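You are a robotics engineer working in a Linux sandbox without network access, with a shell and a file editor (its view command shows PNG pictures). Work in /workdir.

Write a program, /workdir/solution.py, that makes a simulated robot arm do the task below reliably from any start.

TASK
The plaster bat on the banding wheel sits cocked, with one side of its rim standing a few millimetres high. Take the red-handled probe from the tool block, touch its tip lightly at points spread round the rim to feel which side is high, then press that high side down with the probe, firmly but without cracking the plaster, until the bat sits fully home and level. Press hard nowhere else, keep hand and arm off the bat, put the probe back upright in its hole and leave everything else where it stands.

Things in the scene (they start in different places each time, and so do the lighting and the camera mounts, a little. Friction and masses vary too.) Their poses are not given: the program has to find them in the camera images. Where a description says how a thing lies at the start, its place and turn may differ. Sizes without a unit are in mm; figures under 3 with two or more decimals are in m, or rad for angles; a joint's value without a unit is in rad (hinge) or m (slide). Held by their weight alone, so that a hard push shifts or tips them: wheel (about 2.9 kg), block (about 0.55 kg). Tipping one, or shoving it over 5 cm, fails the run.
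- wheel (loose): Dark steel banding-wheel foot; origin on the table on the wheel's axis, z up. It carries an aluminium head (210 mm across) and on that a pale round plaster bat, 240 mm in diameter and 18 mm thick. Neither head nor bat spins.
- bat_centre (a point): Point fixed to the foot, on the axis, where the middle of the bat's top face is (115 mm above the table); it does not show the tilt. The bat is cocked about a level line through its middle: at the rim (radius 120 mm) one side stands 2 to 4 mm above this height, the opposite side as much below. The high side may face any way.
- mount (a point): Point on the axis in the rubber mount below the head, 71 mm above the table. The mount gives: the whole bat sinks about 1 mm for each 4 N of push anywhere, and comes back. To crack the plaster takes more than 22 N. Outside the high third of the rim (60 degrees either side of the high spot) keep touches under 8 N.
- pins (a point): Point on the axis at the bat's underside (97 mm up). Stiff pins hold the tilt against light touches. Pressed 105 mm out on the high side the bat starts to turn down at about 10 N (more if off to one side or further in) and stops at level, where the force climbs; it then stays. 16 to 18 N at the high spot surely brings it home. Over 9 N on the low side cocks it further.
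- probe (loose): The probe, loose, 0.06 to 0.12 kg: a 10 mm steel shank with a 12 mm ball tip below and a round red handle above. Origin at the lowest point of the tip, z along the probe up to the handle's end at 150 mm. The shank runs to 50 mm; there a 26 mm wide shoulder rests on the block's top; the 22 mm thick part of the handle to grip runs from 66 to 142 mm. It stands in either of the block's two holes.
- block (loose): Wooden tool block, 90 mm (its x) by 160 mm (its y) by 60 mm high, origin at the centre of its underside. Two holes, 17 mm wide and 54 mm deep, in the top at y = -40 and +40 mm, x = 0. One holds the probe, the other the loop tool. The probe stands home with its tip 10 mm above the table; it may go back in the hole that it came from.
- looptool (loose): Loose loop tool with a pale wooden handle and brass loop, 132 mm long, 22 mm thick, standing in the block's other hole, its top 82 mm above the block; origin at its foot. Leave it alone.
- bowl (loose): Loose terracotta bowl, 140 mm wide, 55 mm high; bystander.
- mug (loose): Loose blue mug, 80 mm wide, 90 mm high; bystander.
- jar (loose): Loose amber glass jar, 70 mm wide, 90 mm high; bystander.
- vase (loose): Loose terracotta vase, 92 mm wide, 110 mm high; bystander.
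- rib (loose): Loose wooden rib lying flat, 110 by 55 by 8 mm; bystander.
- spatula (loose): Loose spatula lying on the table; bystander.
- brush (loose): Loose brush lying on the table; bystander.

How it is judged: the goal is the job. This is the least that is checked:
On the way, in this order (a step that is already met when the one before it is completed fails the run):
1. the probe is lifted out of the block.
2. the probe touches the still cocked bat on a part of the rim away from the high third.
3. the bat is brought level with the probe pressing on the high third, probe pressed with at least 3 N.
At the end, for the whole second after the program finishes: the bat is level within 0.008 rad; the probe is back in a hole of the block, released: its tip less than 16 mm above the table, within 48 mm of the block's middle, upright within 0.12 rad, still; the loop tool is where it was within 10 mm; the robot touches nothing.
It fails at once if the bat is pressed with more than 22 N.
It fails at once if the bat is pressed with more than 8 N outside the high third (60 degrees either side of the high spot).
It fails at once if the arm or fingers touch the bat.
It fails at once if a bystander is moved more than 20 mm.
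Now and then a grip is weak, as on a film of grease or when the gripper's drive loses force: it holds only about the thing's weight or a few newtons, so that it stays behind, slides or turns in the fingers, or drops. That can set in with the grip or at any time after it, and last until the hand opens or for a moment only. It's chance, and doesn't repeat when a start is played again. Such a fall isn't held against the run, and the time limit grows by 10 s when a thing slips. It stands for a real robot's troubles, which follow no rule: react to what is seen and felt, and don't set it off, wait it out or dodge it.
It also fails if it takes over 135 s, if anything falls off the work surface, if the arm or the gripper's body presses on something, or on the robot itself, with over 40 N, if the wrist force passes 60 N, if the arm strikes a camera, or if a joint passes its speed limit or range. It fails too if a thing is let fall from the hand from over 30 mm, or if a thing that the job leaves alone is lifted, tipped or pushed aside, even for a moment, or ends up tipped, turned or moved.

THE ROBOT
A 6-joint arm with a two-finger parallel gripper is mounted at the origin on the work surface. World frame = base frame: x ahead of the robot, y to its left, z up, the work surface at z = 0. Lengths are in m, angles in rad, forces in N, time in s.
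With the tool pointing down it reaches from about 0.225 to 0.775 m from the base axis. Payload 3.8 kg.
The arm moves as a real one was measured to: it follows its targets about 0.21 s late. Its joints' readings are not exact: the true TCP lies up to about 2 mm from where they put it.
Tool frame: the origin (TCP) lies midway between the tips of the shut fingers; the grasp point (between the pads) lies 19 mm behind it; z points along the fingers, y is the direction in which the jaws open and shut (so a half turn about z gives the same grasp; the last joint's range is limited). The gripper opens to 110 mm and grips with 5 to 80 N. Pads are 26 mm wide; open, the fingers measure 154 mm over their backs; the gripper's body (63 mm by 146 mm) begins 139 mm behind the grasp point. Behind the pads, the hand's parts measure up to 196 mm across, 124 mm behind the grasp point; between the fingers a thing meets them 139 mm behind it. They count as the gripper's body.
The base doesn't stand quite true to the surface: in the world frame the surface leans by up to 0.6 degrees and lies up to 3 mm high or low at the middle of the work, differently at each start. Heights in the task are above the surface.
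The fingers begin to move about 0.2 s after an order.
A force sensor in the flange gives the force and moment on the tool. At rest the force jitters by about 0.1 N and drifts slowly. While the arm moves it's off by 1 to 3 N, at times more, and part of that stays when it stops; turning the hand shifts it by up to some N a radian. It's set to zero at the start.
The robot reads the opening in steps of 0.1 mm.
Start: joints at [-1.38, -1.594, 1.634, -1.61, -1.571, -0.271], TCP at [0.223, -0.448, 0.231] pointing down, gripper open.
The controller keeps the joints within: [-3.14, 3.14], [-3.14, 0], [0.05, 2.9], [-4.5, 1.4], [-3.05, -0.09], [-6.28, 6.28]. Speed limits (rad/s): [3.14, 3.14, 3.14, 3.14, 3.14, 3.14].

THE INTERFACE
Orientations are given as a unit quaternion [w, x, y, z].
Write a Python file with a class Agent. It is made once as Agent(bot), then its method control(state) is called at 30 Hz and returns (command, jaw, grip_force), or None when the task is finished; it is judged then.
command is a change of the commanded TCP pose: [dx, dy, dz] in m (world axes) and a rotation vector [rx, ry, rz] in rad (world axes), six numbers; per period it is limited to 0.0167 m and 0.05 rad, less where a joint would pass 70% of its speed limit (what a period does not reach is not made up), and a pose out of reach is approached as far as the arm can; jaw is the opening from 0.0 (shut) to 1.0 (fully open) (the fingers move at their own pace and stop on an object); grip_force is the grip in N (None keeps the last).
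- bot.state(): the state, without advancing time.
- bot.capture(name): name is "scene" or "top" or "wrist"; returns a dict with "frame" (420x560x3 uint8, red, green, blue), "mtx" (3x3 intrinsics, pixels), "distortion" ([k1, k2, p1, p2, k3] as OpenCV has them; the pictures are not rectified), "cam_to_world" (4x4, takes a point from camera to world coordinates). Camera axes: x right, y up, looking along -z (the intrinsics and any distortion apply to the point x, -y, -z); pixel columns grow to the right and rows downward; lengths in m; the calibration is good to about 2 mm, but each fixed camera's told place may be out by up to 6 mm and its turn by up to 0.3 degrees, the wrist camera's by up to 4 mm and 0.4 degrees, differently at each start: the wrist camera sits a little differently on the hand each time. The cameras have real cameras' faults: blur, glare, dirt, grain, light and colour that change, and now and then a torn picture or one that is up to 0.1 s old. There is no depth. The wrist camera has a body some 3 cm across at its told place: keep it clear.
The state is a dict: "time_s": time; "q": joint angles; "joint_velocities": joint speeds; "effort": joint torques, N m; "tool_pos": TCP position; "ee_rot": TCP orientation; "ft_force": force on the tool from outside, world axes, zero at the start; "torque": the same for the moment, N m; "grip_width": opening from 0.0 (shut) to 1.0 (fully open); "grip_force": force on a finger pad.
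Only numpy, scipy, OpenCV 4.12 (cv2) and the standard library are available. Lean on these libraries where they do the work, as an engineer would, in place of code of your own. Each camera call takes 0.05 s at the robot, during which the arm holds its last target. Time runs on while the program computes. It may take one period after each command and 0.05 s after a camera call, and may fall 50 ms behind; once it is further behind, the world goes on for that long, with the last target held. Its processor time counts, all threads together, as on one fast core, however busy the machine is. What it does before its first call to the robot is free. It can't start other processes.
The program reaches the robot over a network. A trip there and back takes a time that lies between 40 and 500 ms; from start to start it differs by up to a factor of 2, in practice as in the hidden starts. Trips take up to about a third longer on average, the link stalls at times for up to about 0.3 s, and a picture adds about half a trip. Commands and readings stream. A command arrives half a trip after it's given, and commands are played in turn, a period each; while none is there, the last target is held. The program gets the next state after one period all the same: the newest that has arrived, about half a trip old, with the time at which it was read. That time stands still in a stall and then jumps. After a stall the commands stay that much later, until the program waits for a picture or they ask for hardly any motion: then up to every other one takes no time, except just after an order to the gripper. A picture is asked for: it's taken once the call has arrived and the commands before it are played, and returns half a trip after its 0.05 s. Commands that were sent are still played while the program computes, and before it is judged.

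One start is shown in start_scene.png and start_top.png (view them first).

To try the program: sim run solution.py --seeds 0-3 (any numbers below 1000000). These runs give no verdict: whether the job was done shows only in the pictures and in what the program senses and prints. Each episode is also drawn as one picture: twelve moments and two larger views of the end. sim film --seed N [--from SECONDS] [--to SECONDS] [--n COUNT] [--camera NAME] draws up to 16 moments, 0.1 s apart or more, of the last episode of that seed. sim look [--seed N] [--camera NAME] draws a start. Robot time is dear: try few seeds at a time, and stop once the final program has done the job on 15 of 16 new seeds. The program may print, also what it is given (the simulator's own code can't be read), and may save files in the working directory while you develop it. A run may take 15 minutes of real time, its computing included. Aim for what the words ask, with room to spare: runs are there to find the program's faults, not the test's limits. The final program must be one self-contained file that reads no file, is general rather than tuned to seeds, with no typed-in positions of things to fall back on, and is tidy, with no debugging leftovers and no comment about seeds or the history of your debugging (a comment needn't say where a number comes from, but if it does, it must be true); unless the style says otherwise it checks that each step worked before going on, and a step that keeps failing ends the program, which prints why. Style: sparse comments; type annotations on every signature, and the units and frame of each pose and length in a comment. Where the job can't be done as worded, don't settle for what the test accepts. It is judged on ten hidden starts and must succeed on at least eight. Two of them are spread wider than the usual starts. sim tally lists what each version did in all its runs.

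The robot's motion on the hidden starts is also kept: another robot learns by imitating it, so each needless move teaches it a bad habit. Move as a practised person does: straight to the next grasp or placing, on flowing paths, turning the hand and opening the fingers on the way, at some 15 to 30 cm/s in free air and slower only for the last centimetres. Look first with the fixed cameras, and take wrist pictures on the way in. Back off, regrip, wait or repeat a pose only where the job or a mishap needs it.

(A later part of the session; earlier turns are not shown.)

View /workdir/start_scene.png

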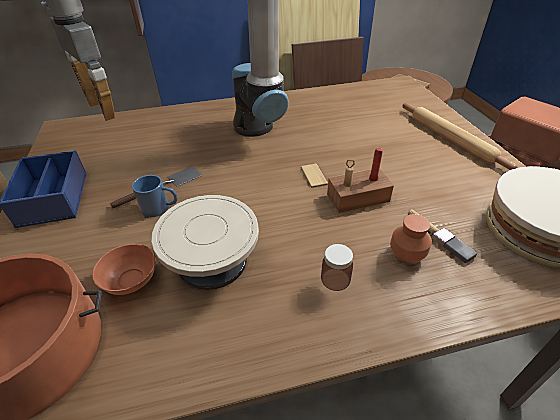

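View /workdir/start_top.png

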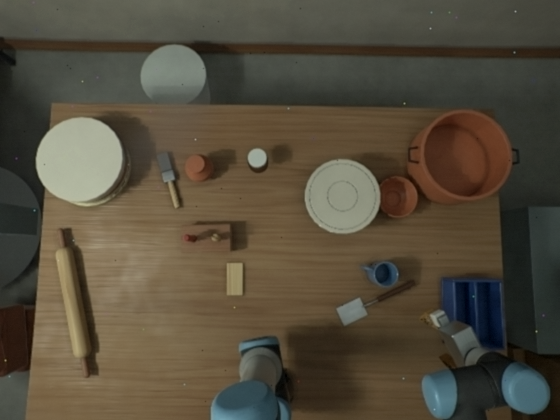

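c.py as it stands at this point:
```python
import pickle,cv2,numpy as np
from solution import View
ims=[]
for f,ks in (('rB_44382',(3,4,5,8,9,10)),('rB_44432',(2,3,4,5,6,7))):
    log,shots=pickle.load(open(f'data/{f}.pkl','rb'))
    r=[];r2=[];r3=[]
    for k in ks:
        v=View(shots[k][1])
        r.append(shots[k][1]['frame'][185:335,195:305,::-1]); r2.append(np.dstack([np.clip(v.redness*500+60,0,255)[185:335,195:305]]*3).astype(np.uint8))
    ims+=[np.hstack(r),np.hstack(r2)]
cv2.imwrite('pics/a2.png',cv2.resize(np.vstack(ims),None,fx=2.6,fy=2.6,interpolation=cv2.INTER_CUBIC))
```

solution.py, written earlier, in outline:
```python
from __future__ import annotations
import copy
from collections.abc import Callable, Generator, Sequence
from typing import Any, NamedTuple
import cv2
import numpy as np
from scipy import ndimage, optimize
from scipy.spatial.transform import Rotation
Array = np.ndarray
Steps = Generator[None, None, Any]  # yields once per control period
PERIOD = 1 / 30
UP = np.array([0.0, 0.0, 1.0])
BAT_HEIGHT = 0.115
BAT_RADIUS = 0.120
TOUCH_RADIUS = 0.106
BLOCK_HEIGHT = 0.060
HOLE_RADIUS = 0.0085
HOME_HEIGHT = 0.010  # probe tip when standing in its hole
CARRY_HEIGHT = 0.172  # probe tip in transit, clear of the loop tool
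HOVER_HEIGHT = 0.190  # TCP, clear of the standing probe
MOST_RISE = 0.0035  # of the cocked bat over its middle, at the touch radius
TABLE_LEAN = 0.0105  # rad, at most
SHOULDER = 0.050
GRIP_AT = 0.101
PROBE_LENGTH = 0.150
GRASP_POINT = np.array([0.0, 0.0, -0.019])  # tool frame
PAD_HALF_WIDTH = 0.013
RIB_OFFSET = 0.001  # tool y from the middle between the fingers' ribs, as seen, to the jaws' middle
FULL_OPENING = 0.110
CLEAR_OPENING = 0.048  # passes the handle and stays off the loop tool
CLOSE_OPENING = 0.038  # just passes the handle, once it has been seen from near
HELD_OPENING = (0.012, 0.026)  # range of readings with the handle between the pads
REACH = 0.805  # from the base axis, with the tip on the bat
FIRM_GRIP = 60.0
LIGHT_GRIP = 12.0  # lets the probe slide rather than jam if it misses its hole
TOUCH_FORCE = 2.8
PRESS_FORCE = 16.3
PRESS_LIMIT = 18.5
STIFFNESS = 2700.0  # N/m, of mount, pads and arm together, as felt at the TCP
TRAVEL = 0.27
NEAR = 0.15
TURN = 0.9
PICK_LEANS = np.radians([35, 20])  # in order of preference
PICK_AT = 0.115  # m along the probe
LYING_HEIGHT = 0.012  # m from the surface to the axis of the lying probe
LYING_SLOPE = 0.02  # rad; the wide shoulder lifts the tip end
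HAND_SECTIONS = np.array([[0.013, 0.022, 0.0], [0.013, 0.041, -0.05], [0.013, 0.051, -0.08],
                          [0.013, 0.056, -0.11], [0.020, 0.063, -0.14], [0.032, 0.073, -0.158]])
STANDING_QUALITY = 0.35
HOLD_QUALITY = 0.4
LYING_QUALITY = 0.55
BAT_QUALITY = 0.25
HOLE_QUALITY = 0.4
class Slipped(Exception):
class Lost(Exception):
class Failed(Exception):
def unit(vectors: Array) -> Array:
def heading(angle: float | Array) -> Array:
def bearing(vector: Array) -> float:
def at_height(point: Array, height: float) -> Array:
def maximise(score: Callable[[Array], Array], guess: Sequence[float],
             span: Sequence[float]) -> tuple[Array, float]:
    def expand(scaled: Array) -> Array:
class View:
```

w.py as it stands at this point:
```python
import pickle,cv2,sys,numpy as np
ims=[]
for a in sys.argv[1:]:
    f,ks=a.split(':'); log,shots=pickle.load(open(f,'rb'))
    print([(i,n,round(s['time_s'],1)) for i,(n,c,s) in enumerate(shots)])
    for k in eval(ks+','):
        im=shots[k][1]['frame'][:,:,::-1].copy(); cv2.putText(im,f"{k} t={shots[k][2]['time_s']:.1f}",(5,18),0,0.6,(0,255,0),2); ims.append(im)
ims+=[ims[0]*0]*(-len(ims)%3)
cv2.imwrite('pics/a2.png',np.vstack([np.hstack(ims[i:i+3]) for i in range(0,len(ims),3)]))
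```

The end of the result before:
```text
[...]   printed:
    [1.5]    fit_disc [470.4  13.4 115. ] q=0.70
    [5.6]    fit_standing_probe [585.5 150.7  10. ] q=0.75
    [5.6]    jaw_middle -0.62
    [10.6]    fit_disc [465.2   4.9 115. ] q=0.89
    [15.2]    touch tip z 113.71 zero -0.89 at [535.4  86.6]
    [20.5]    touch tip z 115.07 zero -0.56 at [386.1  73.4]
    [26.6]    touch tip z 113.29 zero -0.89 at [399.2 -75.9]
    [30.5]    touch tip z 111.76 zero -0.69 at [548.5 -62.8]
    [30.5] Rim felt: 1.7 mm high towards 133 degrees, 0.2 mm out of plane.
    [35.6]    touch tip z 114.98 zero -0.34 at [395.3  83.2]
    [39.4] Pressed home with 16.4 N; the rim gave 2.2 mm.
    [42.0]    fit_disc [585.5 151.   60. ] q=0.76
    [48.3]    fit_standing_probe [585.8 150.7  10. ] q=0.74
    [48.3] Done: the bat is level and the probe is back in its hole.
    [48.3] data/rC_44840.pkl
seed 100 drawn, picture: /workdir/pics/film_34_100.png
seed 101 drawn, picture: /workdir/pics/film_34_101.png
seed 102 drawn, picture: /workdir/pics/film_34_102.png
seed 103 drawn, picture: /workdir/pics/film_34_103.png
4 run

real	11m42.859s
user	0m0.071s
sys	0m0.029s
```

```bash
cd /workdir; sed -n '/seed 102: ran/,/\[32.7\]/p' outC1.txt; python3 w.py data/rC_44300.pkl:3,4,5,6,7,8; cp pics/a2.png pics/a3.png; cat > c.py <<'E'
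import pickle,cv2,numpy as np
from solution import View
log,shots=pickle.load(open(f'data/rC_44300.pkl','rb'))
r=[];r2=[];r3=[]
for k in (3,4,5,7,8,10):
    v=View(shots[k][1]); sl=np.s_[170:335,195:305]
    r.append(shots[k][1]['frame'][sl][:,:,::-1]); r2.append(np.dstack([np.clip(v.redness*700+40,0,255)[sl]]*3).astype(np.uint8))
cv2.imwrite('pics/a2.png',cv2.resize(np.vstack([np.hstack(r),np.hstack(r2)]),None,fx=2.7,fy=2.7,interpolation=cv2.INTER_CUBIC))
E
python3 c.py
```

View /workdir/pics/a3.png

View /workdir/pics/a2.png

```text
seed 102: ran (87.52 s, 2.57 s of it while the program computed)
  peaks (forces smoothed over 0.04 s; joint_speed as a share of its limit): {'wrist_N': 2.11, 'joint_speed': 0.28}
  printed:
    [1.1]    fit_disc [ 522.3 -120.4  115. ] q=0.62
    [1.1]    spot_bat [ 522.3 -120.4  115. ] q=0.30
    [1.1]    spot_standing_probe [400. 332.  10.] q=0.19
    [5.5]    fit_standing_probe [397.5 324.9  10. ] q=0.50
    [5.5]    jaw_middle 2.63
    [8.0]    fit_hold [ -0.2  -0.3 101.   20.1] q=0.49
    [11.3]    fit_hold [ -0.2  -0.3 107.3 -52.2] q=0.56
    [11.3]    fit_hold [ -0.2  -0.3 107.3 -51.7] q=0.56
    [12.3]    fit_hold [ -0.2  -0.3 106.9 -45.9] q=0.57
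    [12.3]    fit_hold [ -0.2  -0.3 107.  -44.8] q=0.57
    [12.3] Going back for a fresh grip: the probe moved while it was carried.
    [14.9]    fit_hold [ -0.2  -0.3 101.5  16.6] q=0.44
    [14.9]    fit_hold [ -0.2  -0.3 101.5  16.1] q=0.44
    [14.9]    fit_disc [397.1 325.   60. ] q=0.67
    [19.5]    fit_standing_probe [396.9 326.4  10. ] q=0.39
    [21.2]    fit_hold [  0.2  -0.1 101.   17.6] q=0.49
    [24.6]    fit_hold [  0.2  -0.1 107.  -57. ] q=0.56
    [24.6]    fit_hold [  0.2  -0.1 107.1 -57.7] q=0.56
    [25.4]    fit_hold [  0.2  -0.1 106.9 -50.9] q=0.56
    [25.4]    fit_hold [  0.2  -0.1 106.8 -49.4] q=0.56
    [25.4] Going back for a fresh grip: the probe moved while it was carried.
    [28.0]    fit_hold [  0.2  -0.1 102.   12.7] q=0.46
    [28.0]    fit_hold [  0.2  -0.1 101.8  14.1] q=0.46
    [28.0]    fit_disc [397.1 324.7  60. ] q=0.70
    [32.7]    fit_standing_probe [397.8 324.5  10. ] q=0.37
[(0, 'wrist', 0.3), (1, 'top', 0.7), (2, 'scene', 1.1), (3, 'wrist', 5.5), (4, 'wrist', 8.0), (5, 'wrist', 11.3), (6, 'wrist', 12.3), (7, 'wrist', 14.9), (8, 'wrist', 19.5), (9, 'wrist', 21.2), (10, 'wrist', 24.6), (11, 'wrist', 25.4), (12, 'wrist', 28.0), (13, 'wrist', 32.7), (14, 'wrist', 34.3), (15, 'wrist', 37.7), (16, 'wrist', 38.5), (17, 'wrist', 41.1), (18, 'wrist', 45.7), (19, 'wrist', 47.4), (20, 'wrist', 50.7), (21, 'wrist', 51.5), (22, 'wrist', 54.1), (23, 'wrist', 58.7), (24, 'wrist', 60.4), (25, 'wrist', 63.8), (26, 'wrist', 64.5), (27, 'wrist', 67.2), (28, 'wrist', 68.0), (29, 'wrist', 72.7), (30, 'wrist', 74.4), (31, 'wrist', 77.8), (32, 'wrist', 78.6), (33, 'wrist', 81.2), (34, 'wrist', 82.0)]
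```

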